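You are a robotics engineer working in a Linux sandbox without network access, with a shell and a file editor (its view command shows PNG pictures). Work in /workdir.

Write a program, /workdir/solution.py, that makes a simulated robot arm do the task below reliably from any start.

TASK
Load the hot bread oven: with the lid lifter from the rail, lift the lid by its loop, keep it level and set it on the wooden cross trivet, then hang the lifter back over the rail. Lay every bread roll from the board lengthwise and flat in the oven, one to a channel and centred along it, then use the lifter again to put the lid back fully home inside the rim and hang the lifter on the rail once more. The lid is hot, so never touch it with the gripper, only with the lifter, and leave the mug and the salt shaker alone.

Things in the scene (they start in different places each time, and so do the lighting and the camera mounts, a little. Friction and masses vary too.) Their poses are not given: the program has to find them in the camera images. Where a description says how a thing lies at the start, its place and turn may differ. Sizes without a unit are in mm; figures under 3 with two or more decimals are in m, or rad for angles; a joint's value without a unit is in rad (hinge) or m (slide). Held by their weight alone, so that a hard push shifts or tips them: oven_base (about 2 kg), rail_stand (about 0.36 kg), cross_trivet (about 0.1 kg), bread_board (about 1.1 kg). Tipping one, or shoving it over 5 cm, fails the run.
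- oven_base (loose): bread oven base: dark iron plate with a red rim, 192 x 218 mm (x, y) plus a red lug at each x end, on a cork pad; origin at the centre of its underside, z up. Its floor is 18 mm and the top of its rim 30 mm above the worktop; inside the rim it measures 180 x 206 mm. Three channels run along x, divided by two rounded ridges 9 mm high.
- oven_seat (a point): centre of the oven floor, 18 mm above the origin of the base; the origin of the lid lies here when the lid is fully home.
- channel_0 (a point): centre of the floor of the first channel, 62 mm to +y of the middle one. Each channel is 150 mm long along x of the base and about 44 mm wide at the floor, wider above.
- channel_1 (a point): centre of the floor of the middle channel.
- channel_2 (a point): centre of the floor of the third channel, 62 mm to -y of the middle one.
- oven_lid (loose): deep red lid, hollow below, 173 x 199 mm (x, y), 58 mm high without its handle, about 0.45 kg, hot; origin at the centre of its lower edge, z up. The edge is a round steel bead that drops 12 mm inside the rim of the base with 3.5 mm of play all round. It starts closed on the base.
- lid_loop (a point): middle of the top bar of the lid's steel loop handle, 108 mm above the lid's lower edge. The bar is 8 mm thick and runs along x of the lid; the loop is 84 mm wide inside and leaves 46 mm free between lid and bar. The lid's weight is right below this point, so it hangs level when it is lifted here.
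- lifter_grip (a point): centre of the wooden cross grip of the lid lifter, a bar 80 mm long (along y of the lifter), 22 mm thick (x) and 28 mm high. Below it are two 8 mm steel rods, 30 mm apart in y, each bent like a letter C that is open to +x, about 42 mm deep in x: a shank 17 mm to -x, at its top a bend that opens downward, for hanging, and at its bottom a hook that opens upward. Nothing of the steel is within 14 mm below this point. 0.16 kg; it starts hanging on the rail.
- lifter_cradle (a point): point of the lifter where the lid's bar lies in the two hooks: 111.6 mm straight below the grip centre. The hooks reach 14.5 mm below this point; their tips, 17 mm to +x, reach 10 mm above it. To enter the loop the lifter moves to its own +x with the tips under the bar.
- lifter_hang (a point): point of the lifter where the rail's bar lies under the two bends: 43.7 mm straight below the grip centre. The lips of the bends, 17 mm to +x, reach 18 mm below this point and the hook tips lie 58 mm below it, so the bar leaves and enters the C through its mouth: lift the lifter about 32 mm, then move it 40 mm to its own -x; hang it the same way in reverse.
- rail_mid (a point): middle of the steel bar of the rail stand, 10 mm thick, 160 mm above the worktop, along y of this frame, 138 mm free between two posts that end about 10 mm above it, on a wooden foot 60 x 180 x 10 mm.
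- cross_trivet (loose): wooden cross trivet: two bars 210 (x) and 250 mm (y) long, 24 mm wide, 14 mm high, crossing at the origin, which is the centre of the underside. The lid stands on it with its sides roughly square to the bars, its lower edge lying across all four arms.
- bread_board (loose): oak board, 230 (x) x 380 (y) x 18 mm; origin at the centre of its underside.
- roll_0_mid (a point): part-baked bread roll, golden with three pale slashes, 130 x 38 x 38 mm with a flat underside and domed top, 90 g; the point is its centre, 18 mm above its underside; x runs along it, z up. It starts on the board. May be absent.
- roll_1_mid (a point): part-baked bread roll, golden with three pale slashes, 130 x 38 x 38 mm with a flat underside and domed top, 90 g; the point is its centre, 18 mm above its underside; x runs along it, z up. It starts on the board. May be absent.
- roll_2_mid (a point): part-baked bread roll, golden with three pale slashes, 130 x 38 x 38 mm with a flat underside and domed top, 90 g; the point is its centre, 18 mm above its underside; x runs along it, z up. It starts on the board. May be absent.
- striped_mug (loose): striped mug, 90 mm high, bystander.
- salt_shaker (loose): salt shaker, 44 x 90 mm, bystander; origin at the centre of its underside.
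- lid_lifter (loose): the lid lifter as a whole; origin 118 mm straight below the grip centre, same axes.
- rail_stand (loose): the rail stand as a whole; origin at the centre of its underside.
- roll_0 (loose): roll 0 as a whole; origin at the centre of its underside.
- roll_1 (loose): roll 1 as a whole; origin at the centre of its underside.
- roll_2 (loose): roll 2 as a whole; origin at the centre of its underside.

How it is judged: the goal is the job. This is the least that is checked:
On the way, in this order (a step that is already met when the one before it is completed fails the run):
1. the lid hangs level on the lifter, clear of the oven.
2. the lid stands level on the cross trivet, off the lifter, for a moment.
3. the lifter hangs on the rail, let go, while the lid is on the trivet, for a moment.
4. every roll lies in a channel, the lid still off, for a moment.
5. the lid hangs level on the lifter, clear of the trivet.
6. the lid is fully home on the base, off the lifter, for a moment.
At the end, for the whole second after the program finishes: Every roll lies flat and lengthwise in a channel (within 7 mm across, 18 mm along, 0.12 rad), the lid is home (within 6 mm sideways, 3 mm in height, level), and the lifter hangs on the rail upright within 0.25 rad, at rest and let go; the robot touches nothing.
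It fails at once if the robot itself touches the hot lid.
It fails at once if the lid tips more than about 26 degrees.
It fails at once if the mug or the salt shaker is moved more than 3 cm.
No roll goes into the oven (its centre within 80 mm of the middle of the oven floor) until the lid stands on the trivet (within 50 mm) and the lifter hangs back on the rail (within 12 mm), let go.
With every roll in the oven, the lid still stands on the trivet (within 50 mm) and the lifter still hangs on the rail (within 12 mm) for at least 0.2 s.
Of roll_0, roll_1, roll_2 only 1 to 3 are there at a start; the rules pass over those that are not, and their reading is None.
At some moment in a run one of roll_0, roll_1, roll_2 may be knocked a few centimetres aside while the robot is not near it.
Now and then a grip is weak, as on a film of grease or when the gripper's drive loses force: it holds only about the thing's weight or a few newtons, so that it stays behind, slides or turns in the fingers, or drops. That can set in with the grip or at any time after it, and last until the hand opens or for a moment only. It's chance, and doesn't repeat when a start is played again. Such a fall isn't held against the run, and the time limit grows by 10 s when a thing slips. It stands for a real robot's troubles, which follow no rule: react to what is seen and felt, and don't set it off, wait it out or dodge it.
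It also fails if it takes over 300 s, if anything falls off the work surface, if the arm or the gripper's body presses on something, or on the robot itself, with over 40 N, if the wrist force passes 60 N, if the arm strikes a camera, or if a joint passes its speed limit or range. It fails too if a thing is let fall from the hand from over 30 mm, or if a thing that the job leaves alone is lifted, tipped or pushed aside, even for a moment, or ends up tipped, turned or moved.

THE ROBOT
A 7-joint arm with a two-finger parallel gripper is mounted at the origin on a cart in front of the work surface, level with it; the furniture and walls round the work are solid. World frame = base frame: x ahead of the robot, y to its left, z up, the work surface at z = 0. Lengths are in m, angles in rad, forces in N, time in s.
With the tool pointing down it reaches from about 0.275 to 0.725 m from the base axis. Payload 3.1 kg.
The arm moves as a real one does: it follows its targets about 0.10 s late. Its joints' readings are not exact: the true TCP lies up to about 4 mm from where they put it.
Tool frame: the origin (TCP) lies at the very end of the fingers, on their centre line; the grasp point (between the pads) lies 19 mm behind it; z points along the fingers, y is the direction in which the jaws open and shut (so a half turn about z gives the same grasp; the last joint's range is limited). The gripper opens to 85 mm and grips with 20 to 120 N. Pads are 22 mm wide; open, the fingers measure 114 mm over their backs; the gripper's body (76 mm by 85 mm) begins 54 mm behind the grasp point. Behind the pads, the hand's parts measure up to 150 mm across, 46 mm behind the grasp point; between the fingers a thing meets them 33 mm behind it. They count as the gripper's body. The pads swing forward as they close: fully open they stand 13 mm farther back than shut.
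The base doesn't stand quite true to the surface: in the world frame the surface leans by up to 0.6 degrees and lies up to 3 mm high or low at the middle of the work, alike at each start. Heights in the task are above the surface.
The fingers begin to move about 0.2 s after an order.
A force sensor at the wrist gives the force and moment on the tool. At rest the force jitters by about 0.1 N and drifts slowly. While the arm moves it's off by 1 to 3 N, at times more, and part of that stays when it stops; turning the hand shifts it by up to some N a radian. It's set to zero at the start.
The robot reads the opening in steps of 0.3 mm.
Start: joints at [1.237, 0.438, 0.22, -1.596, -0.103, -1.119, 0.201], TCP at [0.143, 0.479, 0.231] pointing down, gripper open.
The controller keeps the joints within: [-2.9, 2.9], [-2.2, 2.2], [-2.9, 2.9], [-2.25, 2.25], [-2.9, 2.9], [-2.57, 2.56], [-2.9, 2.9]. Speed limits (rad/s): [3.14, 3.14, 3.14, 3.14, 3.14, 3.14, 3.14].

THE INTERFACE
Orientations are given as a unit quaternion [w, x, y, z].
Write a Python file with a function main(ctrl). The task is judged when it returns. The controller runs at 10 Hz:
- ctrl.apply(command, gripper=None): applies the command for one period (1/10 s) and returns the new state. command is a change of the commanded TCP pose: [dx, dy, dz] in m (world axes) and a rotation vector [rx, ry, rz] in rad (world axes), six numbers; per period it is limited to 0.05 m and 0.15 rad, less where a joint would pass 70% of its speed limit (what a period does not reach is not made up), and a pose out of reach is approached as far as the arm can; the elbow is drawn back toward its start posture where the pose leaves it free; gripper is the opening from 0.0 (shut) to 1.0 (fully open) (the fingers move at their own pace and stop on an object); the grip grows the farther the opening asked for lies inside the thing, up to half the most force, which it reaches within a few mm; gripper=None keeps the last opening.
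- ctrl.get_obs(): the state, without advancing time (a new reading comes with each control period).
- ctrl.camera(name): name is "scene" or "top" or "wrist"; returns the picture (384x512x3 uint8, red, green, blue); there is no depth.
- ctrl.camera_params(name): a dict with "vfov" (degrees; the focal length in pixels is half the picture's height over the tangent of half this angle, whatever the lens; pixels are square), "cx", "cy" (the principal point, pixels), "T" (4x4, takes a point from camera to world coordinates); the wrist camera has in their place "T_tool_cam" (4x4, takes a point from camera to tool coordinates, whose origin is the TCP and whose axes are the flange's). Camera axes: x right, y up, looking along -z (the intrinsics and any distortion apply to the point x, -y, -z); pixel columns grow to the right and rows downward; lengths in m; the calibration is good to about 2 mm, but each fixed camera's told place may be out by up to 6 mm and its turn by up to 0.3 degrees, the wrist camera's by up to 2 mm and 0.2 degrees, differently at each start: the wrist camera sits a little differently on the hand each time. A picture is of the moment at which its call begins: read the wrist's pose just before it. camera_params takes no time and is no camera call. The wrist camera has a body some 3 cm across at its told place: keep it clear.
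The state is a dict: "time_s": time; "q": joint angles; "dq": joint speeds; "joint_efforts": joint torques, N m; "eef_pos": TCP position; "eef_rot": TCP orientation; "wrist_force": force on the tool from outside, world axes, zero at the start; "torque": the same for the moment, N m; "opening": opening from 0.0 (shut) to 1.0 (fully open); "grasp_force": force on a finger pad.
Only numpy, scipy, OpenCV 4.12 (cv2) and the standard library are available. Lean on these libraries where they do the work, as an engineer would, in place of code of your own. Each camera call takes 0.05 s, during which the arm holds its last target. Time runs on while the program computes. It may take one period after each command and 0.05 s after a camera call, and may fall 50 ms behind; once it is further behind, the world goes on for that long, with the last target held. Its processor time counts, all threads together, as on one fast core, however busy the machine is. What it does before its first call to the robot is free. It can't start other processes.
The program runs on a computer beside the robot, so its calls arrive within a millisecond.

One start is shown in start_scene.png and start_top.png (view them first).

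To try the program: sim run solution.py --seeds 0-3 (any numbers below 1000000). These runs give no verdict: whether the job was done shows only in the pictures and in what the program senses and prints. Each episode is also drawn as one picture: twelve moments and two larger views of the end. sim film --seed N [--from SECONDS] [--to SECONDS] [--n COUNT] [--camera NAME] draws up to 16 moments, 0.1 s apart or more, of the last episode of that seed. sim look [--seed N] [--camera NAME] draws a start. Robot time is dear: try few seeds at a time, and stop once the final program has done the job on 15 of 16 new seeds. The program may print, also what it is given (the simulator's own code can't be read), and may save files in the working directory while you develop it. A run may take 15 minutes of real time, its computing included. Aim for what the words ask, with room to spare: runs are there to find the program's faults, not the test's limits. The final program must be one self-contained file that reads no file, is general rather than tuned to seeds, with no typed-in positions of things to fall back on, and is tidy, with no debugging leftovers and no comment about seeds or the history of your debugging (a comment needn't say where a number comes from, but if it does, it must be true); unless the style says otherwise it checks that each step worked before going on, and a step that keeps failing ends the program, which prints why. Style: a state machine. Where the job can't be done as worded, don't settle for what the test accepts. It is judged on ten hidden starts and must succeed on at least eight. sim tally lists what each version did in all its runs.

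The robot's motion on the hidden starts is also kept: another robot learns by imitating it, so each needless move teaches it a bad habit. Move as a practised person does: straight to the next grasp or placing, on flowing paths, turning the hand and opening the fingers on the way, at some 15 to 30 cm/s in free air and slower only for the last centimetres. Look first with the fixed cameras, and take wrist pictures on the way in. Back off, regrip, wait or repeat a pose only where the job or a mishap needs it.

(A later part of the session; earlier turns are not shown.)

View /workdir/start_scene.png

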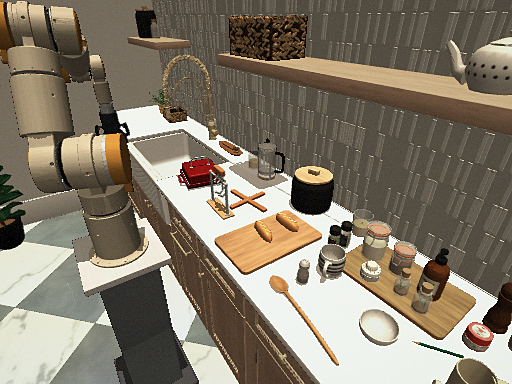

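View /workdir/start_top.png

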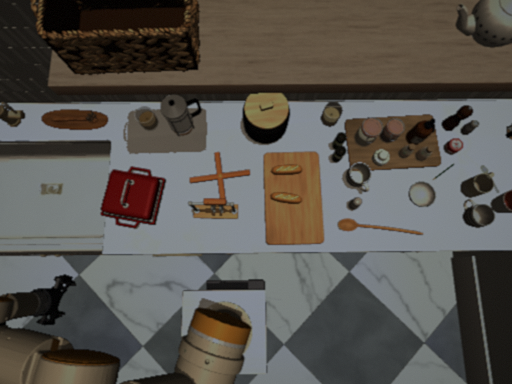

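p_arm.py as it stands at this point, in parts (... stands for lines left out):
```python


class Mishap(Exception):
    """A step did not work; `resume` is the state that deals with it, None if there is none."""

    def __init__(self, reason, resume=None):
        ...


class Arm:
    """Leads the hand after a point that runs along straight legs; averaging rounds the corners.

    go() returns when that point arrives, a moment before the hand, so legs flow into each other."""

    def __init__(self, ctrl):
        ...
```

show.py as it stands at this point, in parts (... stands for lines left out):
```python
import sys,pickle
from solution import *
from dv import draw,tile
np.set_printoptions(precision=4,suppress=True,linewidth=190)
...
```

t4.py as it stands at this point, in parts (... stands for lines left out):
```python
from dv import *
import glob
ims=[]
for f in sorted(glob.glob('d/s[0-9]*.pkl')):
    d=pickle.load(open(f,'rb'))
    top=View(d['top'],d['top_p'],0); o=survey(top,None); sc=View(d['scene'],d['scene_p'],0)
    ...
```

```bash
cd /workdir; cat > p_head.py <<'E'
"""Load the hot bread oven: lid off with the lifter, rolls in, lid back on.

The top camera finds everything first. Wrist pictures taken on the way in refine each pose by
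fitting the outline of the thing's known shape, and show how a thing sits in the hand.
`Job` is the state machine: each state does one step, checks it and returns the next state.
"""
import itertools
from collections import Counter

import cv2
import numpy as np
from numpy.linalg import inv, norm
from scipy.optimize import least_squares
from scipy.spatial.transform import Rotation

cv2.setNumThreads(1)
MM = 0.001
E
cat > p_vis.py <<'E'


# ---------------------------------------------------------------- poses

def pose(x=0.0, y=0.0, z=0.0, yaw=0.0, pitch=0.0, roll=0.0):
    """4x4 transform: turned by roll (x), pitch (y) and yaw (z), then shifted."""
    T = np.eye(4)
    T[:3, :3] = Rotation.from_euler("xyz", [roll, pitch, yaw]).as_matrix()
    T[:3, 3] = x, y, z
    return T


def as_values(T, near_yaw=0.0):
    """The arguments of pose() that give T."""
    roll, pitch, yaw = Rotation.from_matrix(T[:3, :3]).as_euler("xyz")
    return np.r_[T[:3, 3], nearest_turn(yaw, near_yaw, 2 * np.pi), pitch, roll]


def nearest_turn(angle, near, period=np.pi):
    return angle + period * np.round((near - angle) / period)


def transform(T, points):
    return np.asarray(points) @ T[:3, :3].T + T[:3, 3]


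def raised(T, dz):
    return pose(z=dz) @ T


def at_height(T, z):
    return raised(T, z - T[2, 3])


def tool_pose(obs):
    T = np.eye(4)
    T[:3, :3] = Rotation.from_quat(np.roll(obs["eef_rot"], -1)).as_matrix()
    T[:3, 3] = obs["eef_pos"]
    return T


# ---------------------------------------------------------------- shapes

RAIL_HEIGHT, HANG, CRADLE, HOOK_DEPTH = 0.160, 0.0437, 0.1116, 0.0145
LOOP, LID_TOP, SEAT, CHANNEL_PITCH = 0.108, 0.058, 0.018, 0.062
BOARD_TOP, TRIVET_TOP = 0.018, 0.014
RED, WOOD, CRUST = range(3)     # colour maps: log(R/G), log(R/B), log(G/B)
SPHERE = np.array([d / norm(d) for d in itertools.product((-1, 0, 1), repeat=3) if any(d)])


def box(size, centre, radius=0.0):
    """Vertices of a box with rounded edges. All shapes are given in mm and returned in m."""
    corners = np.array(list(itertools.product((-1, 1), repeat=3))) * (np.array(size) / 2 - radius)
    if radius:
        corners = (corners[:, None] + radius * SPHERE).reshape(-1, 3)
    return (corners + centre) * MM


def rod(a, b, radius):
    return (np.array([a, b])[:, None] + radius * SPHERE).reshape(-1, 3) * MM


def disc(centre, radius):
    a = np.linspace(0, 2 * np.pi, 16, endpoint=False)
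    return (centre + radius * np.column_stack([np.cos(a), np.sin(a), 0 * a])) * MM


def loaf():
    points = []
    for x in (-65, -62, -57, -48, -35, -18, 0, 18, 35, 48, 57, 62, 65):
        taper = (1 - abs(x / 65) ** 3.3) ** 0.6
        for a in np.linspace(0, 2 * np.pi, 16, endpoint=False):
            points.append((x, 19.5 * taper * np.cos(a), max(0.0, 14 + 27 * taper * np.sin(a))))
    return np.array(points) * MM


class Part:
    """A convex solid whose outline shows as a step of at least `step` in one colour map.

    A step of 0 marks a part that is not measured and only hides the others."""

    def __init__(self, vertices, colour=WOOD, step=0.0):
        self.vertices, self.colour, self.step = vertices, colour, step


BASE = [Part(box((192, 218, 16), (0, 0, 22), 2), RED, 0.8)]
BASE += [Part(box((34, 84, 10), (s * 108, 0, 24))) for s in (-1, 1)]
LID = [Part(np.vstack([box((165, 191, 10), (0, 0, 8), 5), box((168, 194, 25), (0, 0, 45.5), 12)]), RED, 0.8),
       Part(rod((-35, 0, 108), (35, 0, 108), 4), RED, -0.8)]
LID += [Part(vertices * (s, 1, 1), RED, -0.8) for s in (-1, 1)
        for vertices in (rod((35, 0, 108), (46, 0, 97), 4), rod((46, 0, 97), (46, 0, 62), 4), disc((46, 0, 59), 10))]
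TRIVET = [Part(box(size, (0, 0, 7), 1.5), WOOD, 0.5) for size in ((210, 24, 14), (24, 250, 14))]
BOARD = [Part(box((230, 380, 18), (0, 0, 9), 3), WOOD, 0.5)]
ROLL = [Part(loaf(), CRUST, 0.12)]
FOOT = [Part(box((60, 180, 10), (0, 0, 5), 1.5), WOOD, 0.4)]
STAND = FOOT + [Part(rod((0, -75, 160), (0, 75, 160), 5), WOOD, -0.4)]
STAND += [Part(rod((0, s * 75, 10), (0, s * 75, 163), 7)) for s in (-1, 1)]
GRIP = [Part(box((22, 80, 28), (0, 0, 0), 6), CRUST, 0.2)]


def hand_parts(opening):
    """Rough solids of the gripper in the tool frame, which mask it in wrist pictures."""
    half, back = 42.5 * opening, 13 * opening ** 2
    parts = [Part(box((26, 150, 30), (0, 0, -88)))]
    for s in (-1, 1):
        parts.append(Part(box((23, 10, 40), (0, s * (half + 4), -21 - back))))
        parts.append(Part(np.vstack([box((26, 26, 10), (0, s * (half + 13), -44 - back)),
                                     box((38, 56, 10), (0, s * 46, -92))])))
    return parts


def put(parts, T):
    return [(part, T) for part in parts]


def rigid(parts, frame=np.eye(4)):
    """Model of a solid thing; its values are the arguments of pose(), taken in `frame`."""
    return lambda values: put(parts, frame @ pose(*values))


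def closed_oven(values):
    base = pose(*values)
    return put(BASE, base) + put(LID, raised(base, SEAT))


def hung_lifter(values):
    """Model of the stand and the lifter: x, y, z, yaw, the lifter's place along the rail, its lean."""
    stand = pose(*values[:4])
    return put(STAND, stand) + put(GRIP, stand @ pose(0, values[4], RAIL_HEIGHT, 0, values[5]) @ pose(z=HANG))


# ---------------------------------------------------------------- pictures

class View:
    """One picture with its camera, as colour maps that shadows hardly change."""

    def __init__(self, image, params, obs):
        if "T" in params:
            self.T, self.hand = np.array(params["T"]), []
        else:
            tool = tool_pose(obs)
            self.T, self.hand = tool @ np.array(params["T_tool_cam"]), put(hand_parts(obs["opening"]), tool)
        self.size = np.array(image.shape[1::-1])
        self.focal = image.shape[0] / 2 / np.tan(np.radians(params["vfov"]) / 2)
        self.centre = np.array([params["cx"], params["cy"]])
        r, g, b = cv2.split(cv2.log(image.astype(np.float32) + 4))
        self.maps = [cv2.GaussianBlur(m, (0, 0), 0.8) for m in (r - g, r - b, g - b)]

    def project(self, points):
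        local = (points - self.T[:3, 3]) @ self.T[:3, :3]
        return self.centre + self.focal * local[..., :2] * (1, -1) / np.maximum(-local[..., 2:], MM)

    def silhouette(self, part, T):
        """The vertices on the part's outline, and their pixels."""
        pixels = self.project(transform(T, part.vertices))
        hull = cv2.convexHull(pixels.astype(np.float32), returnPoints=False)[:, 0]
        return part.vertices[hull], pixels[hull]

    def outline(self, placed, others=()):
        """Points along the unhidden outlines of the placed parts: (part's index, points, outward normals)."""
        solids = list(placed) + list(others) + self.hand
        hulls = [self.silhouette(part, T) for part, T in solids]
        heights = [transform(T, part.vertices.mean(0))[2] for part, T in solids]
        found = []
        for i, (part, T) in enumerate(placed):
            if not part.step:
                continue
            vertices, pixels = (np.vstack([a, a[:1]]) for a in hulls[i])
            edges = np.diff(pixels, axis=0)
            lengths = norm(edges, axis=1)
            run = np.r_[0, np.cumsum(lengths)]
            at = np.arange(1.0, run[-1], max(2.5, run[-1] / 120))
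            edge = np.searchsorted(run, at) - 1
            points = np.column_stack([np.interp(at, run, c) for c in vertices.T])
            normals = edges[edge, ::-1] * (1, -1) / lengths[edge, None]
            uv = self.project(transform(T, points))
            keep = np.all((uv > 4) & (uv < self.size - 5), axis=1)
            for j, (other, _) in enumerate(solids):
                merges = (other.colour, other.step) == (part.colour, part.step)
                if j != i and (merges or heights[j] > heights[i] - 8 * MM):
                    keep &= outside(hulls[j][1], uv) > 2
            if keep.any():
                found.append((i, points[keep], normals[keep]))
        return found

    def step(self, part, pixels, normals):
        """The colour step across an outline, as a share of the step the part should show."""
        colours = self.maps[part.colour]
        return (sample(colours, pixels - 1.5 * normals) - sample(colours, pixels + 1.5 * normals)) / part.step


def sample(image, pixels):
    grid = pixels.astype(np.float32).reshape(len(pixels), -1, 2)
    return cv2.remap(image, grid, None, cv2.INTER_LINEAR).reshape(pixels.shape[:-1])


def outside(polygon, pixels):
    """How far the pixels lie outside a convex polygon (negative inside)."""
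    edges = np.roll(polygon, -1, axis=0) - polygon
    normals = edges[:, ::-1] * (1, -1) / (norm(edges, axis=1, keepdims=True) + 1e-9)
    return (pixels @ normals.T - (polygon * normals).sum(1)).max(1)


def align(view, model, guesses, reach, others=()):
    """The guess that best lays the model's outlines on the picture, with x and y shifted within `reach`."""
    steps = np.linspace(-reach, reach, 2 * min(round(reach / (2 * MM)), 10) + 1)
    shifts = np.array([(x, y, 0) for x in steps for y in steps])
    best, best_score = None, -np.inf
    for guess in guesses:
        placed = model(guess)
        score = -norm(shifts, axis=1)
        for i, points, normals in view.outline(placed, others):
            part, T = placed[i]
            pixels = view.project(transform(T, points[::2])[None] + shifts[:, None])
            score = score + np.clip(view.step(part, pixels, normals[::2]), 0, 1).sum(1)
        if score.max() > best_score:
            best, best_score = np.array(guess, float), score.max()
            best[:2] += shifts[score.argmax(), :2]
    return best


def find_edges(view, placed, others, reach):
    """Edges within `reach` pixels of the predicted outlines, and how many were looked for."""
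    offsets = np.arange(-reach, reach + 0.1, 0.5)
    matches, sought = [], 0
    for i, points, normals in view.outline(placed, others):
        part, T = placed[i]
        uv = view.project(transform(T, points))
        steps = view.step(part, uv[:, None] + offsets[:, None] * normals[:, None], normals[:, None])
        strongest = (steps * (1 - 0.4 * np.abs(offsets) / reach)).argmax(1)
        near = np.clip(strongest[:, None] + np.arange(-4, 5), 0, len(offsets) - 1)
        peak = np.take_along_axis(steps, near, 1)
        weights = np.maximum(peak - 0.5 * peak.max(1, keepdims=True), 1e-9)
        at = (weights * offsets[near]).sum(1) / weights.sum(1)
        good = (peak.max(1) > 0.5) & (np.abs(at) < reach - 0.75)
        sought += len(points)
        if good.any():
            matches.append((i, points[good], normals[good], (uv + at[:, None] * normals)[good]))
    return matches, sought


def fit(view, model, guess, sigma, others=(), reach=0.0):
    """Fit a model's outlines to a picture, starting from `guess`, which is trusted to `sigma`.

    model(values) gives a list of (part, pose). With `reach`, x and y are first searched that far.
    Returns the values and the share of the expected outline that was found."""
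    start = align(view, model, [guess], reach, others) if reach else np.array(guess, float)
    count = len(start)

    def misfit(scaled):
        placed = model(start + scaled * sigma)
        return np.concatenate([scaled] + [((view.project(transform(placed[i][1], points)) - seen) * normals).sum(1)
                                          for i, points, normals, seen in matches])

    def loss(squares):
        """Cauchy for the edges, plain squares for the trust in the guess."""
        rho = np.array([np.log1p(squares), 1 / (1 + squares), 0 * squares])
        rho[0, :count], rho[1, :count] = squares[:count], 1
        return rho

    scaled = np.zeros(count)
    for pixels in (6, 3.5):
        matches, sought = find_edges(view, model(start + scaled * sigma), others, pixels)
        result = least_squares(misfit, scaled, loss=loss, f_scale=pixels / 5, max_nfev=5)
        scaled = result.x
    return start + scaled * sigma, np.sum(np.abs(result.fun[count:]) < 1.5) / max(sought, 24)


class Plan:
    """A picture redrawn as a map of a level plane, for finding things without a guess."""

    CELL = 4 * MM

    def __init__(self, view, height, centre, half):
        self.view = view
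        self.xs, self.ys = (np.arange(c - h, c + h, self.CELL) for c, h in zip(centre, half))
        self.pixels = view.project(np.stack(np.broadcast_arrays(self.xs[None], self.ys[:, None], height), -1))
        self.red, self.crust = sample(view.maps[RED], self.pixels), sample(view.maps[CRUST], self.pixels)

    def covered(self, placed, margin=0):
        """The cells in which the placed parts are seen, grown (or shrunk) by `margin` cells."""
        mask = np.zeros(self.view.size[::-1], np.uint8)
        for part, T in placed:
            corners = np.clip(self.view.silhouette(part, T)[1], -5000, 5000)
            cv2.fillConvexPoly(mask, np.round(corners).astype(np.int32), 1)
        grow = cv2.dilate if margin > 0 else cv2.erode
        return grow(sample(mask, self.pixels), np.ones((3, 3)), iterations=abs(margin)) > 0

    def search(self, image, parts):
        """Where the parts' footprint best covers the image, with nothing round it: x, y, yaw, score."""
        half = int(max(norm(part.vertices[:, :2], axis=1).max() for part in parts) / self.CELL) + 5
        best = (0.0, 0.0, 0.0, -np.inf)
        for yaw in np.linspace(-np.pi / 2, np.pi / 2, 24, endpoint=False):
            inner = np.zeros((2 * half + 1, 2 * half + 1), np.float32)
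            for part in parts:
                cells = transform(pose(yaw=yaw), part.vertices)[:, :2] / self.CELL + half
                cv2.fillConvexPoly(inner, cv2.convexHull(np.round(cells * 16).astype(np.int32)), 1, shift=4)
            band = cv2.dilate(inner, np.ones((7, 7))) - inner
            match = cv2.filter2D(image.astype(np.float32), -1, inner / inner.sum() - band / band.sum(),
                                 borderType=cv2.BORDER_CONSTANT)
            _, score, _, (i, j) = cv2.minMaxLoc(match)
            if score > best[3]:
                best = (self.xs[i], self.ys[j], yaw, score)
        return best

    def crust_colour(self, board, others):
        """0 to 1: how much each cell looks like a roll, against the board or against anything else."""
        hidden = self.covered(list(others) + self.view.hand, 1) | (self.red > 0.9)
        image = np.clip(self.crust / 0.2 - 1.5, 0, 1) * ~self.covered(board, 2)
        on_board = self.covered(board, -1) & ~hidden
        if on_board.sum() > 50:
            level = np.percentile(self.crust[on_board], 40)
            image = np.where(self.covered(board, 2), np.clip((self.crust - level) / 0.15, 0, 1), image)
        return image * ~hidden
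E
cat > p_arm.py <<'E'


# ---------------------------------------------------------------- motion

PERIOD = 0.1
FAST, CARRY, NEAR, SLOW, GENTLE = 0.28, 0.22, 0.15, 0.08, 0.04      # m/s
TURN_RATE = 1.35            # rad/s
BLEND = 7                   # periods averaged: about one swing of the hanging lid, which this cancels
STROKE = 0.085
FLIP = pose(roll=np.pi)     # the hand frame is the tool frame turned so that z points up the wrist


class Mishap(Exception):
    """A step did not work; `resume` is the state that deals with it, None if there is none."""

    def __init__(self, reason, resume=None):
        super().__init__(reason)
        self.resume = resume


class Arm:
    """Leads the hand after a point that runs along straight legs; averaging rounds the corners.

    go() returns when that point arrives, a moment before the hand, so legs flow into each other."""

    def __init__(self, ctrl):
        self.ctrl = ctrl
        self.obs = ctrl.get_obs()
        self.sent = as_values(self.hand) * (1, 1, 1, 1, 0, 0)
        self.wanted = self.sent.copy()
        self.trail = [self.wanted] * BLEND
        self.trim = np.zeros(6)
        self.opening = None
        self.width = None           # of the thing in the hand
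        self.on_loss = None         # state to go to if it slips out
        self.on_weak = None         # state to go to if the grip goes weak before the hand passes `weak_below`
        self.weak_below = 0.0

    @property
    def hand(self):
        return tool_pose(self.obs) @ FLIP

    @property
    def lead(self):
        return pose(*self.trail[-1])

    @property
    def gap(self):
        return self.obs["opening"] * STROKE

    @property
    def weak(self):
        return self.obs["grasp_force"] < 15

    def jaws(self, gap):
        self.opening = gap / STROKE

    def look(self, camera="wrist"):
        obs = self.ctrl.get_obs()
        return View(self.ctrl.camera(camera), self.ctrl.camera_params(camera), obs)

    def tick(self, lead=None):
        """One control period."""
        self.trail = self.trail[1:] + [self.trail[-1] if lead is None else lead]
        previous, self.wanted = self.wanted, np.mean(self.trail, axis=0)
        target = self.wanted + self.trim
        turn = Rotation.from_matrix(pose(*target)[:3, :3] @ pose(*self.sent)[:3, :3].T).as_rotvec()
        self.obs = self.ctrl.apply(np.r_[target[:3] - self.sent[:3], turn], gripper=self.opening)
        self.sent = target
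        if norm(self.obs["wrist_force"]) < 9:
            # The arm runs one period late; what error is left at low speed is trimmed away.
            pace = norm((self.wanted - previous) * (1, 1, 1, 0.2, 0.2, 0.2)) / PERIOD
            error = previous - as_values(self.hand, previous[3])
            limit = np.repeat((0.008, 0.02), 3)
            self.trim = np.clip(self.trim + 0.25 * error / (1 + (pace / 0.06) ** 2), -limit, limit)
        self.watch_grip()

    def watch_grip(self):
        if self.width is None:
            return
        if self.gap < self.width - 4 * MM:
            self.width = None
            raise Mishap("the load slipped out of the fingers", self.on_loss)
        if self.hand[2, 3] > self.weak_below:
            self.on_weak = None
        if self.on_weak and self.weak:
            raise Mishap("the grip went weak", self.on_weak)

    def leads(self, hand, speed):
        start = self.trail[-1]
        leg = as_values(hand, start[3]) - start
        count = max(1, round(norm(leg[:3]) / speed / PERIOD), int(np.ceil(norm(leg[3:]) / TURN_RATE / PERIOD)))
        return [start + leg * i / count for i in range(1, count + 1)]

    def go(self, hand, speed):
        for lead in self.leads(hand, speed):
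            self.tick(lead)

    def wait(self, periods):
        for _ in range(periods):
            self.tick()

    def halt(self):
        self.trail = [self.wanted] * BLEND

    def lower(self, hand, speed):
        """Go down to a pose and all but arrive there. Stops and returns True if something is met."""
        pushes = [self.obs["wrist_force"][2]]
        for lead in self.leads(hand, speed) + [None] * (BLEND - 2):
            self.tick(lead)
            if self.obs["wrist_force"][2] > np.median(pushes) + 3:
                self.wanted[2] = self.hand[2, 3] + 0.5 * MM
                self.halt()
                return True
            pushes.append(self.obs["wrist_force"][2])
        return False

    def close(self, gap, width, on_loss):
        """Close the fingers; True if they stop on something of about this width."""
        self.jaws(gap)
        self.wait(3)
        for _ in range(10):
            if self.obs["grasp_force"] > 15 or self.gap < width - 5 * MM:
                break
            self.tick()
        if abs(self.gap - width) < 5 * MM:
            self.width, self.on_loss = self.gap, on_loss
        return self.width is not None

    def release(self, gap):
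        self.width = self.on_weak = None
        self.jaws(gap)
        self.wait(2)


def lattice(size, centre):
    """Points about 12 mm apart that fill a box."""
    axes = [np.linspace(c - s / 2, c + s / 2, int(s / 12) + 2) for s, c in zip(size, centre)]
    return np.array(list(itertools.product(*axes))) * MM


# In the hand frame, opened for a roll: the camera, the body, then each finger, link and knuckle.
HAND_POINTS = np.vstack([lattice((34, 34, 0), (70, -11, 126)), lattice((76, 85, 0), (0, 0, 73))] + [
    lattice(size, (0, s * y, z)) for s in (-1, 1)
    for size, y, z in (((22, 14, 0), 32, 3), ((28, 24, 0), 42, 42), ((38, 30, 0), 55, 62))])


def clearance(hand, placed):
    """The least distance from the hand to the placed parts, each taken as a box standing on the worktop."""
    least = np.inf
    for part, T in placed:
        points = transform(inv(T) @ hand, HAND_POINTS)
        beyond = np.maximum(part.vertices.min(0) * (1, 1, 0) - (0, 0, 1) - points, points - part.vertices.max(0))
        least = min(least, (norm(np.maximum(beyond, 0), axis=1) + np.minimum(beyond.max(1), 0)).min())
    return least
E
cat > p_job.py <<'E'


# ---------------------------------------------------------------- the job

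UNDER_BAR = 0.025       # this far below their carrying height the hooks pass between the lid and its bar
BESIDE = -0.044         # this far along its own x the lifter is clear of a bar
MOUTH = 0.034           # this far above its hanging height the lifter's mouth passes the rail
LID_TRAVEL = 0.09       # height of the lid's edge while it is carried
OVER_STAND = 0.27       # height of the fingertips crossing the stand and the hung lifter
OVER_RAIL = 0.305       # the same with the lifter in the hand
OVER_LOOP = 0.26        # the same where only the lid's loop is in the way
SHELF_SAFE = 0.53       # up to this x the raised wrist clears the wall shelf
WRIST, WRIST_REACH = 0.36, 0.715        # fingertips to wrist joint, and how far out that joint can go
LIFTER_GAP, ROLL_GAP = 0.056, 0.050
# The hand leans back on the lifter, which keeps the wrist clear of the shelf over the trivet.
LIFTER_GRASP = pose(yaw=-np.pi / 2, pitch=-0.1) @ pose(z=-0.019)
ROLL_GRASP = 0.011      # fingertips above the roll's underside
ATTEMPTS = 4


class Job:
    def __init__(self, ctrl):
        self.arm = Arm(ctrl)
        self.oven = self.lid = self.trivet = self.board = None      # each x, y, z, yaw
        self.rail = None            # the values of hung_lifter()
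        self.oven_side = 0          # +1 if the oven stands to the left of the rail, -1 if to the right
        self.rolls = []             # x, y, z, yaw of the rolls still to load; the first is in work
        self.channels = []          # the channels they go to, counted away from the rail
        self.filled = []
        self.hold = np.eye(4)       # the hand's pose in the frame of the thing it holds
        self.sling = np.eye(4)      # how the carried lid lies off the middle of the hooks
        self.seat_error = np.zeros(4)

    def run(self):
        state, mishaps = self.survey, Counter()
        while state:
            try:
                state = state()
            except Mishap as mishap:
                self.arm.halt()
                self.arm.on_weak = None
                key = state.__name__, len(self.rolls)
                mishaps[key] += 1
                print(f"{self.arm.obs['time_s']:.1f} s, {state.__name__}: {mishap}")
                if mishap.resume is None or mishaps[key] >= ATTEMPTS:
                    print(f"Stopped: {state.__name__} cannot be completed, as {mishap}.")
                    return
                state = mishap.resume
        print("Done: the oven is loaded and closed, and the lifter is on the rail.")

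    @property
    def loaded(self):
        return not self.rolls

    # ---- the first look

    def survey(self):
        top = self.arm.look("top")
        plan = Plan(top, 0.02, (0.52, 0.0), (0.28, 0.56))
        sigma = (0.01, 0.01, 0.0005, 0.1)

        def locate(name, image, parts, model, extras=((),)):
            x, y, yaw, _ = plan.search(image, parts)
            guesses = [(x, y, 0, yaw + turn, *extra) for turn in np.linspace(-0.27, 0.27, 7) for extra in extras]
            guess = align(top, model, guesses, 0.02)
            values, share = fit(top, model, guess, sigma + (0.01, 0.02)[:len(guess) - 4])
            if share < 0.5:
                raise Mishap(f"the {name} is not seen", self.survey)
            return values

        red = np.clip(plan.red / 0.4 - 1.5, 0, 1)
        wood = np.clip((plan.crust - np.percentile(plan.crust, 25)) / 0.25, 0, 1) * (1 - red)
        wood *= np.hypot(plan.xs[None], plan.ys[:, None]) < 0.8
        self.oven = locate("oven", red, BASE, closed_oven)
        self.board = locate("board", wood, BOARD, rigid(BOARD))
        wood *= ~plan.covered(put(BOARD, pose(*self.board)), 1)
        self.trivet = locate("trivet", wood, TRIVET, rigid(TRIVET))
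        wood *= ~plan.covered(put(TRIVET, pose(*self.trivet)), 1)
        self.rail = locate("lifter's stand", wood, FOOT, hung_lifter, [(s, 0) for s in (-0.024, 0, 0.024)])
        self.lid = self.oven + (0, 0, SEAT, 0)
        self.oven_side = np.sign(self.oven[1] - self.rail[1])
        self.rolls = []
        while len(self.rolls) < 3:
            roll = self.search_roll(top, self.board[:2], 0.23, self.rolls, on_board=True)
            if roll is None:
                break
            self.rolls.append(roll)
        if not self.rolls:
            raise Mishap("no roll is seen on the board", self.survey)
        self.rolls.sort(key=lambda roll: abs(roll[0] - self.rail[0]))
        self.channels = sorted((0, 1, -1)[:len(self.rolls)], reverse=True)
        return self.reach_lifter

    # ---- routes

    def travel(self, hand, gap=None):
        """Go to a pose, in an arc over the stand if that lies on the way, opening to `gap` on the last leg."""
        arm = self.arm
        start = arm.trail[-1]
        goal = as_values(hand, start[3])
        leg = goal - start
        edges = np.sort((self.rail[1] + np.array([-0.13, 0.13]) - start[1]) / (leg[1] or MM))
        if edges[1] > 0 and edges[0] < 1:
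            vias = [start + share * leg for share in np.clip(edges, 0, 1)]
            vias = [np.r_[min(via[0], SHELF_SAFE), via[1], OVER_STAND, via[3:]] for via in vias
                    if via[2] < OVER_STAND - 0.015]
            for via in vias:
                self.duck(via)
                arm.go(pose(*via), FAST)
            if vias and edges[1] > 1 and goal[2] < 0.2:
                arm.wait(3)     # about to go down close beside the stand: do not cut the corner
        if gap:
            arm.jaws(gap)
        self.duck(goal)
        arm.go(hand, FAST)

    def duck(self, goal):
        """Between a high pose and one far out, keep the wrist low while it is under the shelf."""
        start = self.arm.trail[-1]
        if max(start[0], goal[0]) > 0.645 and min(start[0], goal[0]) < 0.6 and max(start[2], goal[2]) > 0.16:
            via = start + (goal - start) * (0.6 - start[0]) / (goal[0] - start[0])
            via[2] = min(via[2], 0.16)
            self.arm.go(pose(*via), FAST)

    # ---- the lifter

    def hung(self, along=0.0):
        """The lifter's pose on the rail; its mouth faces the robot."""
        return pose(*self.rail[:4]) @ pose(0, along, RAIL_HEIGHT + HANG, np.pi)

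    def held(self):
        """The present pose of the thing in the hand."""
        return self.arm.hand @ inv(self.hold)

    def see_hung_lifter(self, view, reach):
        values, share = fit(view, hung_lifter, self.rail, (0.01, 0.01, 0.003, 0.1, 0.01, 0.05), reach=reach)
        grip_share = fit(view, lambda _: hung_lifter(values)[-1:], [0], 1)[1]
        seen = share > 0.55 and grip_share > 0.5 and abs(values[5]) < 0.2
        if seen:
            self.rail = values
        return seen

    def track_lifter(self, view, noise):
        """Measure how far the lifter has moved in the fingers and allow for it if that exceeds `noise`."""
        model, sigma = rigid(GRIP, self.held()), (0.002, 0.005, 0.01, MM, MM, 0.03)
        offset, share = fit(view, model, np.zeros(6), sigma)
        if share < 0.8:
            guesses = [(0, y, z, 0, 0, 0) for y in (-0.006, 0, 0.006) for z in (-0.008, -0.02)]
            other, other_share = max((fit(view, model, guess, sigma) for guess in guesses), key=lambda f: f[1])
            if other_share > share + 0.2:
                offset, share = other, other_share
        if abs(offset[5]) < 0.06:
            offset[5] = 0
        moved = norm(offset[:3]) + 0.04 * abs(offset[5])
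        if share < 0.6 or moved < noise:
            return 0.0
        if noise:
            print(f"{self.arm.obs['time_s']:.1f} s: the lifter has slid {moved / MM:.0f} mm in the fingers")
        self.hold = inv(pose(*offset)) @ self.hold
        return moved

    def close_on_lifter(self):
        if not self.arm.close(0.0, 0.021, self.find_lifter):
            raise Mishap("the fingers missed the lifter's grip", self.find_lifter)
        self.hold = LIFTER_GRASP
        self.track_lifter(self.arm.look(), 0)

    def reach_lifter(self):
        arm = self.arm
        self.travel(raised(self.hung(self.rail[4]) @ LIFTER_GRASP, 0.10), LIFTER_GAP)
        self.see_hung_lifter(arm.look(), 0.016)
        arm.go(raised(self.hung(self.rail[4]) @ LIFTER_GRASP, 0.045), NEAR)
        view = arm.look()
        if not self.see_hung_lifter(view, 0.008):
            raise Mishap("the lifter is not seen on the rail", self.reach_lifter)
        if not self.loaded:
            self.trivet[2] = self.rail[2]
            self.trivet = fit(view, rigid(TRIVET), self.trivet, (0.01, 0.01, 0.0005, 0.1), reach=0.016)[0]
        return self.take_lifter

    def take_lifter(self):
        arm = self.arm
        arm.go(self.hung(self.rail[4]) @ LIFTER_GRASP, 0.1)
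        arm.wait(BLEND - 2)
        self.close_on_lifter()
        lifter = self.held()
        self.rail[2] = lifter[2, 3] - RAIL_HEIGHT - HANG
        arm.on_weak, arm.weak_below = self.retake_lifter, arm.hand[2, 3] + 0.02
        arm.go(raised(arm.lead, MOUTH + 0.002), SLOW)
        if self.track_lifter(arm.look(), 0.006):
            raise Mishap("the lifter stays behind on the rail", self.retake_lifter)
        arm.go(arm.lead @ inv(self.hold) @ pose(x=BESIDE - 0.004) @ self.hold, 0.1)
        return self.reach_loop

    def retake_lifter(self):
        self.arm.lower(self.hung(self.rail[4]) @ pose(z=0.002) @ self.hold, SLOW)
        self.arm.release(LIFTER_GAP)
        return self.take_lifter

    def find_lifter(self):
        arm = self.arm
        arm.release(LIFTER_GAP)
        arm.go(at_height(arm.lead, max(arm.lead[2, 3], OVER_STAND)), NEAR)
        self.travel(raised(self.hung(self.rail[4]) @ LIFTER_GRASP, 0.085))
        arm.wait(BLEND)
        if not self.see_hung_lifter(arm.look(), 0.016):
            raise Mishap("the lifter has fallen, and it can only be taken from the rail")
        return self.take_lifter

    def hang_lifter(self):
        arm = self.arm

        def at(x, z):
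            return self.hung() @ pose(x, 0, z) @ self.hold

        height = (OVER_RAIL if self.loaded else OVER_LOOP) + self.hold[2, 3] - LIFTER_GRASP[2, 3]
        arm.go(at_height(arm.lead, height), CARRY)
        arm.go(at_height(at(BESIDE, 0), height), FAST)
        arm.go(at(BESIDE, MOUTH), NEAR)
        view = arm.look()
        self.track_lifter(view, 0.006)
        stand, share = fit(view, rigid(FOOT), self.rail[:4], (0.005, 0.005, 0.0001, 0.05),
                           put(GRIP, self.held()), 0.016)
        if share > 0.6:
            self.rail[:4] = stand
        arm.go(at(BESIDE + 0.012, MOUTH), GENTLE)
        arm.go(at(0, MOUTH), SLOW)
        arm.go(at(0, 0.014), SLOW)
        arm.lower(at(0, 0.0015), GENTLE)
        arm.release(LIFTER_GAP)
        arm.go(at_height(arm.lead, OVER_STAND), NEAR)
        if self.loaded:
            arm.wait(BLEND)
        self.rail[4:] = 0
        if not self.see_hung_lifter(arm.look(), 0.004):
            arm.wait(BLEND)
            if not self.see_hung_lifter(arm.look(), 0.016):
                raise Mishap("the lifter did not stay on the rail")
        return None if self.loaded else self.pick_roll

    # ---- the lid

    def cradling(self, lid, x=0.0, z=0.0):
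        """The lifter's pose with a lid at this pose in its hooks, shifted by its own x and z."""
        return pose(*lid[:4]) @ pose(z=LOOP + CRADLE, yaw=np.pi / 2) @ pose(x, 0, z)

    def move_lifter(self, lid, x, z, speed):
        self.arm.go(self.cradling(lid, x, z) @ self.hold, speed)

    def see_lid(self, view, reach):
        """Refine the pose of the lid where it stands."""
        sigma, lifter = (0.01, 0.01, 0.003, 0.05), put(GRIP, self.held())
        if self.loaded:
            lid, share = fit(view, rigid(LID), self.lid, sigma, lifter, reach)
            if share > 0.6:
                self.lid = lid
        else:
            oven, share = fit(view, closed_oven, self.oven, sigma, lifter, reach)
            if share > 0.6:
                self.oven, self.lid = oven, oven + (0, 0, SEAT, 0)
        return share > 0.6

    def see_slung_lid(self, view):
        """Measure how the lid lies in the hooks; False unless it hangs there about level."""
        cradle = self.held() @ pose(z=-CRADLE, yaw=-np.pi / 2)
        others = put(GRIP, self.held()) + put(BASE[:1], pose(*self.oven))
        offset, share = fit(view, lambda v: put(LID, cradle @ pose(*v) @ pose(z=-LOOP)), as_values(self.sling),
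                            (0.005, 0.003, 0.004, 0.03, 0.03, 0.05), others)
        if share < 0.55 or np.abs(offset[1:3]).max() > 0.008 or np.abs(offset[4:]).max() > 0.2:
            return False
        # Its swing about the bar averages out; a tilt along the bar stays, and the hand can level it.
        self.sling = pose(*offset[:4], offset[4] if abs(offset[4]) > 0.025 else 0)
        return True

    def reach_loop(self):
        arm = self.arm
        height = OVER_LOOP if self.loaded else OVER_RAIL
        arm.go(at_height(arm.lead, height), CARRY)
        arm.go(at_height(self.cradling(self.lid, BESIDE) @ self.hold, height), FAST)
        self.see_lid(arm.look(), 0.016)
        self.move_lifter(self.lid, BESIDE, 0.005, NEAR)
        view = arm.look()
        slid = self.track_lifter(view, 0.004)
        if not self.see_lid(view, 0.008):
            raise Mishap("the lid is not seen", self.reach_loop)
        self.move_lifter(self.lid, BESIDE, -UNDER_BAR, SLOW)
        if slid > 0.008 or arm.weak:
            arm.wait(BLEND - 2)
            raise Mishap("the lifter is not held well enough to carry the lid", self.regrip_lifter)
        return self.lift_lid

    def lift_lid(self):
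        arm = self.arm
        arm.on_weak, arm.weak_below = self.regrip_lifter, (self.cradling(self.lid, 0, 0.03) @ self.hold)[2, 3]
        self.move_lifter(self.lid, 0, -UNDER_BAR, 0.07)
        self.move_lifter(self.lid, 0, 0.035, 0.07)
        if self.track_lifter(arm.look(), 0.004):
            raise Mishap("the lifter slides under the lid's weight", self.regrip_lifter)
        self.move_lifter(self.lid, 0, LID_TRAVEL - self.lid[2], 0.1)
        view = arm.look()
        if self.track_lifter(view, 0.004) > 0.008:
            raise Mishap("the lifter slides under the lid's weight", self.regrip_lifter)
        self.sling = np.eye(4)
        if not self.see_slung_lid(view):
            raise Mishap("the lid does not hang level in the hooks", self.leave_loop)
        return self.carry_lid

    def regrip_lifter(self):
        """Stand the lifter on the lid, between the loosened fingers, and take it again."""
        arm = self.arm
        standing = LID_TOP + HOOK_DEPTH - LOOP
        x = (inv(self.cradling(self.lid)) @ arm.lead @ inv(self.hold))[0, 3]
        arm.lower(self.cradling(self.lid, x, standing + 0.001) @ self.hold, 0.05)
        arm.release(0.036)
        arm.go(self.cradling(self.lid, x, standing + 0.003) @ LIFTER_GRASP, SLOW)
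        arm.wait(BLEND - 2)
        self.close_on_lifter()
        self.move_lifter(self.lid, x, -UNDER_BAR, SLOW)
        arm.wait(2)
        return self.lift_lid

    def leave_loop(self):
        self.arm.lower(self.cradling(self.lid, 0, -UNDER_BAR) @ self.hold, 0.05)
        self.move_lifter(self.lid, BESIDE, -UNDER_BAR, SLOW)
        return self.reach_loop

    def lid_goal(self):
        return self.oven + (0, 0, SEAT, 0) if self.loaded else self.trivet + (0, 0, TRIVET_TOP, 0)

    def move_lid(self, lid, speed):
        lifter = pose(*lid) @ pose(z=LOOP) @ inv(self.sling) @ pose(z=CRADLE, yaw=np.pi / 2)
        self.arm.go(lifter @ self.hold, speed)

    def carry_lid(self):
        """Round the far side of the stand. No pictures here: their pauses would set the lid swinging."""
        start, goal = self.lid, self.lid_goal()
        post = transform(pose(*self.rail[:4]), (0, self.oven_side * 0.075, 0))
        y = post[1] + self.oven_side * 0.14
        share = np.clip((y - start[1]) / (goal[1] - start[1]), 0, 1)
        x, _, _, yaw = start + share * (goal - start)
        if x < post[0] + 0.128:
            self.move_lid((post[0] + 0.128, y, LID_TRAVEL, np.clip(yaw, -0.06, 0.06)), CARRY)
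        self.move_lid((goal[0], goal[1], LID_TRAVEL, goal[3]), CARRY)
        return self.set_lid

    def set_lid(self):
        arm = self.arm
        goal = self.lid_goal()
        aim = goal - self.seat_error
        self.move_lid(aim + (0, 0, 0.033, 0), 0.09)
        self.move_lid(aim + (0, 0, 0.015, 0), GENTLE)
        view = arm.look()
        before = self.sling
        slid = self.track_lifter(view, 0.004)
        self.see_slung_lid(view)
        if self.loaded and (slid or norm(as_values(inv(before) @ self.sling) * (1, 1, 0, 0.1, 0.1, 0)) > 0.003):
            arm.halt()
            self.move_lid(aim + (0, 0, 0.022, 0), GENTLE)
            arm.wait(BLEND - 2)
        self.move_lid(aim - (0, 0, UNDER_BAR, 0), 0.045)
        view = arm.look()
        self.track_lifter(view, 0.004)
        base = put(BASE, pose(*self.oven)) if self.loaded else []
        lid, share = fit(view, lambda v: base + put(LID, pose(*v)), np.r_[goal, 0, 0],
                         (0.005, 0.005, 0.006, 0.03, 0.04, 0.04), put(GRIP, self.held()))
        error = lid - np.r_[goal, 0, 0]
        play = 0.005 if self.loaded else 0.012
        if share < 0.5 or np.abs(error[:2]).max() > play or error[2] > 0.006 or np.abs(error[4:]).max() > 0.04:
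            self.seat_error += np.clip(0.7 * error[:4] * (1, 1, 0, 1), -0.02, 0.02) * (share > 0.5)
            raise Mishap("the lid does not sit level in its place", self.raise_lid)
        self.seat_error = np.zeros(4)
        self.lid = lid[:4]
        self.move_lifter(self.lid, BESIDE - 0.002, -UNDER_BAR, SLOW)
        return self.hang_lifter

    def raise_lid(self):
        self.arm.go(raised(self.arm.lead, 0.055), SLOW)
        return self.set_lid

    # ---- the rolls

    def channel(self, index):
        return pose(*self.oven) @ pose(0, self.oven_side * index * CHANNEL_PITCH, SEAT)

    def support(self, x, y):
        """The height of what a roll at this place lies on."""
        for thing, half, top in ((self.lid, (0.086, 0.1), LID_TOP), (self.oven, (0.096, 0.109), SEAT),
                                 (self.board, (0.115, 0.19), BOARD_TOP)):
            if np.all(np.abs(transform(inv(pose(*thing)), (x, y, 0))[:2]) < half):
                return thing[2] + top
        return self.rail[2]

    def on_board(self, roll):
        return np.all(np.abs(transform(inv(pose(*self.board)), roll[:3])[:2]) < (0.1, 0.18))

    def other_rolls(self, rolls):
        poses = [pose(*roll) for roll in rolls] + [self.channel(index) for index in self.filled]
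        return [(ROLL[0], T) for T in poses]

    def see_roll(self, view, guess, reach):
        """The roll's pose if it is seen near the guess, otherwise None."""
        flat = self.on_board(guess)
        guess = np.r_[guess[:2], self.board[2] + BOARD_TOP if flat else guess[2], guess[3]]
        roll, share = fit(view, rigid(ROLL), guess, (0.01, 0.01, 0.0005 if flat else 0.006, 0.1), reach=reach)
        return roll if share > 0.6 else None

    def search_roll(self, view, centre, half, known, on_board=False):
        """Search a square of the worktop for a roll other than the known ones."""
        plan = Plan(view, 0.036, centre, (half, half))
        board = put(BOARD, pose(*self.board))
        wooden = put(TRIVET, pose(*self.trivet)) + hung_lifter(self.rail)
        image = plan.crust_colour(board, self.other_rolls(known) + wooden)
        x, y, yaw, score = plan.search(image * plan.covered(board) if on_board else image, ROLL)
        if score < 0.25:
            return None
        z = self.support(x, y)
        x, y = view.T[:2, 3] + (np.array([x, y]) - view.T[:2, 3]) * (view.T[2, 3] - z - 0.018) / (view.T[2, 3] - 0.036)
        return self.see_roll(view, (x, y, z, yaw), 0.008)

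    def plan_grasp(self, roll):
        """The hand's pose in the roll's frame: plain and central unless reach or something near forbids it."""
        hot = put(LID, pose(*self.lid))
        rim = [Part(box(size, (s * x, s * y, 15))) for s in (-1, 1)
               for size, x, y in (((6, 218, 30), 93, 0), ((192, 6, 30), 0, 106))]
        things = hung_lifter(self.rail) + put(rim, pose(*self.oven)) + self.other_rolls(self.rolls[1:])
        turn = nearest_turn(roll[3], np.pi / 2 if self.on_board(roll) else self.arm.trail[-1][3]) - roll[3]
        options = itertools.product((0, 0.015, -0.015, 0.03, -0.03), (0, 0.15, -0.15, 0.3, -0.3), (0, np.pi))
        best, best_cost = None, np.inf
        for along, lean, flip in sorted(options, key=lambda o: abs(o[0]) + 0.04 * abs(o[1]) + 0.005 * o[2]):
            cost = abs(along) + 0.04 * abs(lean) + 0.005 * flip
            if cost >= best_cost:
                break
            grasp = pose(along, 0, ROLL_GRASP, turn + flip, lean)
            hand = pose(*roll) @ grasp
            bearing = np.arctan2(hand[1, 3], hand[0, 3])
            if abs(as_values(hand, bearing)[3] - bearing) > 2.6 or clearance(hand, hot) < 0.008:
                continue
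            cost += 10 * max(0, 0.002 - clearance(hand, things))
            cost += 10 * max(0, norm(transform(hand, (0, 0, WRIST))[:2]) - WRIST_REACH)
            if cost < best_cost:
                best, best_cost = grasp, cost
        if best_cost > 0.15:
            raise Mishap("the roll lies where the hand cannot safely get at it")
        return best

    def pick_roll(self):
        arm = self.arm

        def at(z):
            return raised(pose(*self.rolls[0]) @ grasp, z)

        grasp = self.plan_grasp(self.rolls[0])
        self.travel(at(0.07), ROLL_GAP)
        view = arm.look()
        if self.on_board(self.rolls[0]):
            board, share = fit(view, rigid(BOARD), self.board, (0.01, 0.01, 0.005, 0.05), reach=0.016)
            if share > 0.6:
                self.board = board
        for i, expected in enumerate(self.rolls):
            roll = self.see_roll(view, expected, 0.02)
            if roll is None and i == 0:
                roll = self.search_roll(view, expected[:2], 0.14, self.rolls[1:])
                if roll is None:
                    raise Mishap("the roll is no longer where it lay", self.find_roll)
                print(f"{arm.obs['time_s']:.1f} s: the roll has moved {norm(roll[:2] - expected[:2]) / MM:.0f} mm")
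            if roll is not None:
                self.rolls[i] = roll
        grasp = self.plan_grasp(self.rolls[0])
        arm.go(at(0.045), 0.1)
        roll = self.see_roll(arm.look(), self.rolls[0], 0.008)
        if roll is not None:
            self.rolls[0] = roll
        if arm.lower(at(0), 0.09) and arm.hand[2, 3] > at(0.008)[2, 3]:
            raise Mishap("a finger came down on something", self.find_roll)
        if not arm.close(0.030, 0.037, self.find_roll):
            raise Mishap("the fingers missed the roll", self.find_roll)
        self.hold = raised(grasp, arm.hand[2, 3] - at(0)[2, 3])
        arm.on_weak, arm.weak_below = self.put_back_roll, arm.hand[2, 3] + 0.06
        arm.go(at(0.06), CARRY)
        return self.place_roll

    def put_back_roll(self):
        self.arm.lower(pose(*self.rolls[0]) @ raised(self.hold, 0.002), SLOW)
        return self.find_roll

    def find_roll(self):
        """Look for the roll in work below the hand, then over the oven, the board and the middle."""
        arm = self.arm
        arm.release(ROLL_GAP)
        arm.go(at_height(arm.lead, max(arm.lead[2, 3], self.rolls[0][2] + 0.08)), NEAR)
        middle = (self.rail[0] + 0.05, self.rail[1])
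        for place in (None, self.oven, self.board, middle):
            if place is not None:
                self.travel(pose(min(place[0], SHELF_SAFE), place[1], OVER_STAND))
            arm.wait(BLEND)
            view = arm.look()
            roll = self.search_roll(view, arm.hand[:2, 3], 0.28, self.rolls[1:])
            if roll is not None:
                self.rolls[0] = roll
                return self.pick_roll
        raise Mishap("the roll is nowhere to be seen")

    def place_roll(self):
        arm = self.arm
        turn = nearest_turn(as_values(self.hold)[3], 0) - as_values(self.hold)[3]
        self.hold = pose(yaw=turn) @ self.hold      # either end of the roll may point forward

        def at(z):
            return raised(self.channel(self.channels[0]) @ self.hold, z)

        self.travel(at(0.08))
        arm.go(at(0.05), NEAR)
        view = arm.look()
        offset, share = fit(view, rigid(ROLL, self.held()), np.zeros(5), (0.008, 0.003, 0.005, 0.02, 0.05))
        if share > 0.6:
            self.hold = pose(-offset[0], -offset[1], max(0, -offset[2] - 0.002)) @ self.hold
        oven, share = fit(view, rigid(BASE), self.oven, (0.005, 0.005, 0.003, 0.05), put(ROLL, self.held()), 0.008)
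        if share > 0.6:
            self.oven = oven
        arm.go(at(0.014), 0.1)
        arm.lower(at(0.001), GENTLE)
        arm.release(ROLL_GAP - 0.002)
        arm.go(at(0.09), CARRY)
        slot = self.channel(self.channels[0])
        offset, share = fit(arm.look(), rigid(ROLL, slot), np.zeros(4), (0.01, 0.005, 0.003, 0.1))
        if share < 0.6 or np.any(np.abs(offset) > (0.012, 0.005, 0.01, 0.08)):
            self.rolls[0] = as_values(slot)[:4]
            raise Mishap("the roll does not lie well in its channel", self.find_roll)
        self.rolls.pop(0)
        self.filled.append(self.channels.pop(0))
        return self.reach_lifter if self.loaded else self.pick_roll


def main(ctrl):
    Job(ctrl).run()
E
sh build.sh
python3 - <<'E'
s=open('dv.py').read()
s=s[:s.index('def survey')].replace("exec(open('/workdir/p_head.py').read()+open('/workdir/p_vis.py').read())","from solution import *").replace('carry(','transform(')
open('dv.py','w').write(s)
s=open('show.py').read().replace('carry(','transform(').replace(",n[6][2])",")")
open('show.py','w').write(s)
E
cat > t9.py <<'E'
from dv import *
import solution as S, glob
np.set_printoptions(precision=3,suppress=True,linewidth=250)
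items=[]
for f in sorted(glob.glob('d/s[0-9]*.pkl')):
    d=pickle.load(open(f,'rb')); items.append((f,d['obs'],d['top'],d['top_p']))
for f in sorted(glob.glob('d/r_*.pkl')):
    n,o,im,p=pickle.load(open(f,'rb'))['pics'][0]; items.append((f,o,im,p))
f0=S.fit; s0=S.Plan.search; log=[]
def ft(*a,**k): r=f0(*a,**k); log.append('%.2f'%r[1]); return r
def se(*a): r=s0(*a); log.append('[%.2f]'%r[3]); return r
S.fit=ft;S.Plan.search=se
ims=[];J=[]
for f,o,im,p in items:
    class C:
        get_obs=lambda s:o; camera=lambda s,n:im; camera_params=lambda s,n:p
    j=Job(C()); log.clear(); t=time.time()
    try: j.survey()
    except Mishap as m: print('!!!',m,f);continue
    print(f[2:-4].ljust(8),'%.2fs'%(time.time()-t),len(j.rolls),*log); J.append({k:getattr(j,k) for k in('oven','rail','trivet','board','rolls','oven_side')})
    v=View(im,p,o); ims.append(draw(cv2.convertScaleAbs(im,alpha=1.6),v,closed_oven(j.oven)+hung_lifter(j.rail)+put(TRIVET,pose(*j.trivet))+put(BOARD,pose(*j.board))+[(ROLL[0],pose(*r)) for r in j.rolls],k=2))
tile(ims,4); tile(ims[-28:],4,'d/b.png'); pickle.dump(J,open('d/layouts.pk','wb'))
E
python3 t9.py
```

```text
!!! the oven is not seen d/s0.pkl
s1       0.76s 3 [0.69] 0.87 [0.92] 0.93 [0.74] 0.98 [0.53] 0.77 [0.71] 0.97 [0.70] 0.97 [0.69] 1.00
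s11672   0.78s 1 [0.74] 0.56 [0.85] 0.95 [0.73] 0.95 [0.61] 0.78 [0.72] 0.97 [0.03]
s12582   0.85s 3 [0.60] 1.00 [0.83] 0.95 [0.67] 0.99 [0.59] 0.79 [0.50] 0.93 [0.49] 0.93 [0.46] 0.93
s12606   0.84s 3 [0.73] 0.64 [0.77] 0.96 [0.74] 0.95 [0.67] 0.78 [0.71] 0.93 [0.69] 0.93 [0.69] 0.90
s17650   0.82s 2 [0.73] 0.88 [0.91] 0.95 [0.57] 0.94 [0.60] 0.80 [0.66] 0.97 [0.65] 0.96 [0.03]
s18488   0.54s 2 [0.71] 0.58 [0.83] 0.95 [0.66] 0.98 [0.60] 0.82 [0.64] 0.96 [0.63] 0.97 [0.03]
s1852    0.54s 2 [0.70] 0.79 [0.86] 0.94 [0.79] 0.98 [0.60] 0.78 [0.73] 0.97 [0.73] 1.00 [0.03]
s2       0.52s 1 [0.76] 1.00 [0.89] 0.93 [0.72] 0.93 [0.62] 0.73 [0.70] 1.00 [0.03]
s21799   0.57s 3 [0.74] 0.53 [0.85] 0.95 [0.74] 0.97 [0.58] 0.73 [0.69] 0.97 [0.69] 0.97 [0.68] 0.90
s25382   0.53s 1 [0.59] 1.00 [0.87] 0.93 [0.76] 0.94 [0.66] 0.72 [0.46] 0.86 [0.19]
s25493   0.70s 2 [0.74] 0.90 [0.90] 0.94 [0.71] 0.94 [0.60] 0.74 [0.73] 0.97 [0.69] 0.97 [0.10]
s29279   0.63s 2 [0.63] 1.00 [0.85] 0.96 [0.72] 0.96 [0.53] 0.77 [0.61] 0.97 [0.57] 0.97 [0.04]
s3       0.61s 2 [0.70] 0.98 [0.75] 0.95 [0.68] 0.88 [0.65] 0.81 [0.74] 0.97 [0.71] 0.97 [0.03]
s4       0.57s 1 [0.74] 0.98 [0.76] 0.92 [0.71] 0.90 [0.70] 0.78 [0.63] 0.86 [0.02]
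s41993   0.68s 3 [0.49] 0.64 [0.80] 0.96 [0.63] 0.95 [0.63] 0.69 [0.44] 0.82 [0.44] 0.89 [0.43] 0.69
s43128   0.47s 1 [0.68] 0.64 [0.77] 0.94 [0.74] 0.96 [0.66] 0.74 [0.50] 0.86 [0.27] 0.50
s5       0.53s 3 [0.75] 1.00 [0.90] 0.93 [0.68] 0.95 [0.63] 0.89 [0.66] 0.97 [0.65] 0.93 [0.64] 0.97
s5300    0.53s 3 [0.70] 0.59 [0.82] 0.95 [0.80] 0.97 [0.52] 0.83 [0.62] 0.97 [0.62] 0.97 [0.59] 1.00
!!! the oven is not seen d/s54053.pkl
s58019   0.49s 1 [0.72] 0.52 [0.88] 0.94 [0.67] 0.96 [0.63] 0.83 [0.68] 0.89 [0.03]
s6       0.53s 3 [0.65] 1.00 [0.83] 0.96 [0.75] 1.00 [0.54] 0.72 [0.45] 0.76 [0.40] 0.79 [0.37] 0.83
s60290   0.59s 2 [0.74] 1.00 [0.89] 0.93 [0.66] 0.95 [0.63] 0.73 [0.70] 0.97 [0.68] 0.97 [0.03]
s63051   0.51s 1 [0.46] 0.81 [0.90] 0.94 [0.66] 0.95 [0.52] 0.77 [0.58] 1.00 [0.03]
s64960   0.54s 2 [0.51] 0.98 [0.91] 0.94 [0.69] 0.96 [0.47] 0.73 [0.44] 0.79 [0.40] 0.79 [0.06]
s67728   0.56s 3 [0.72] 0.60 [0.77] 0.94 [0.67] 0.96 [0.66] 0.78 [0.60] 1.00 [0.59] 0.97 [0.59] 0.86
s68936   0.62s 3 [0.73] 0.89 [0.93] 0.93 [0.75] 0.98 [0.67] 0.78 [0.69] 0.93 [0.67] 0.97 [0.65] 0.97
s69497   0.53s 2 [0.70] 0.73 [0.86] 0.93 [0.72] 0.94 [0.53] 0.80 [0.73] 1.00 [0.72] 0.97 [0.03]
s7       0.45s 1 [0.75] 0.86 [0.75] 0.95 [0.59] 0.93 [0.69] 0.77 [0.67] 0.97 [0.03]
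s70979   0.45s 1 [0.74] 0.58 [0.83] 0.95 [0.71] 0.93 [0.57] 0.77 [0.72] 0.93 [0.06]
s70988   0.47s 2 [0.59] 0.55 [0.86] 0.96 [0.64] 0.98 [0.61] 0.73 [0.55] 0.93 [0.47] 0.93 [0.05]
s73976   0.56s 3 [0.72] 0.65 [0.91] 0.94 [0.74] 0.96 [0.59] 0.79 [0.73] 0.97 [0.72] 0.97 [0.71] 1.00
s74116   0.54s 3 [0.71] 0.98 [0.80] 0.94 [0.54] 0.94 [0.52] 0.82 [0.70] 0.97 [0.69] 0.93 [0.69] 0.97
s76642   0.52s 2 [0.74] 1.00 [0.91] 0.96 [0.71] 0.96 [0.71] 0.83 [0.63] 0.97 [0.63] 0.97 [0.03]
s82353   0.48s 1 [0.70] 0.77 [0.92] 0.93 [0.73] 0.96 [0.57] 0.77 [0.69] 1.00 [0.02]
s83647   0.46s 1 [0.71] 0.98 [0.89] 0.96 [0.65] 0.95 [0.67] 0.77 [0.62] 0.97 [0.03]
!!! the oven is not seen d/s90646.pkl
s94636   0.48s 3 [0.68] 1.00 [0.84] 0.93 [0.70] 0.94 [0.62] 0.77 [0.72] 0.97 [0.72] 0.93 [0.70] 1.00
s96170   0.49s 3 [0.42] 0.83 [0.89] 0.94 [0.41] 0.95 [0.59] 0.73 [0.41] 0.86 [0.40] 0.82 [0.36] 0.83
s99804   0.50s 3 [0.70] 0.56 [0.92] 0.93 [0.69] 0.96 [0.54] 0.75 [0.67] 0.93 [0.66] 0.97 [0.62] 0.97
r_04451  0.47s 1 [0.76] 1.00 [0.89] 0.93 [0.72] 0.93 [0.62] 0.74 [0.72] 1.00 [0.02]
r_06963  0.50s 3 [0.69] 0.87 [0.92] 0.93 [0.74] 0.98 [0.53] 0.79 [0.70] 1.00 [0.70] 0.97 [0.70] 0.97
r_17452  0.45s 1 [0.75] 0.88 [0.75] 0.95 [0.59] 0.93 [0.69] 0.77 [0.67] 0.97 [0.03]
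!!! the oven is not seen d/r_21117.pkl
r_26144  0.49s 3 [0.75] 1.00 [0.90] 0.93 [0.68] 0.95 [0.63] 0.88 [0.66] 0.97 [0.65] 0.93 [0.64] 0.97
r_48010  0.51s 3 [0.72] 0.74 [0.79] 0.94 [0.64] 0.99 [0.61] 0.84 [0.68] 0.90 [0.66] 0.89 [0.65] 0.97
r_50014  0.48s 3 [0.65] 1.00 [0.83] 0.96 [0.75] 1.00 [0.54] 0.75 [0.46] 0.76 [0.40] 0.75 [0.37] 0.79
r_60387  0.45s 1 [0.75] 1.00 [0.92] 0.94 [0.75] 0.98 [0.68] 0.82 [0.62] 0.93 [0.02]
r_68926  0.48s 2 [0.70] 0.93 [0.75] 0.95 [0.68] 0.88 [0.65] 0.81 [0.74] 0.97 [0.71] 0.97 [0.04]
r_72164  0.45s 1 [0.74] 0.95 [0.76] 0.92 [0.71] 0.90 [0.70] 0.78 [0.62] 0.82 [0.02]
r_79600  0.46s 1 [0.70] 0.80 [0.85] 0.93 [0.67] 0.95 [0.65] 0.71 [0.68] 0.97 [0.06]
r_98507  0.53s 2 [0.54] 0.82 [0.91] 0.94 [0.70] 0.99 [0.49] 0.80 [0.55] 0.93 [0.49] 1.00 [0.07]
```

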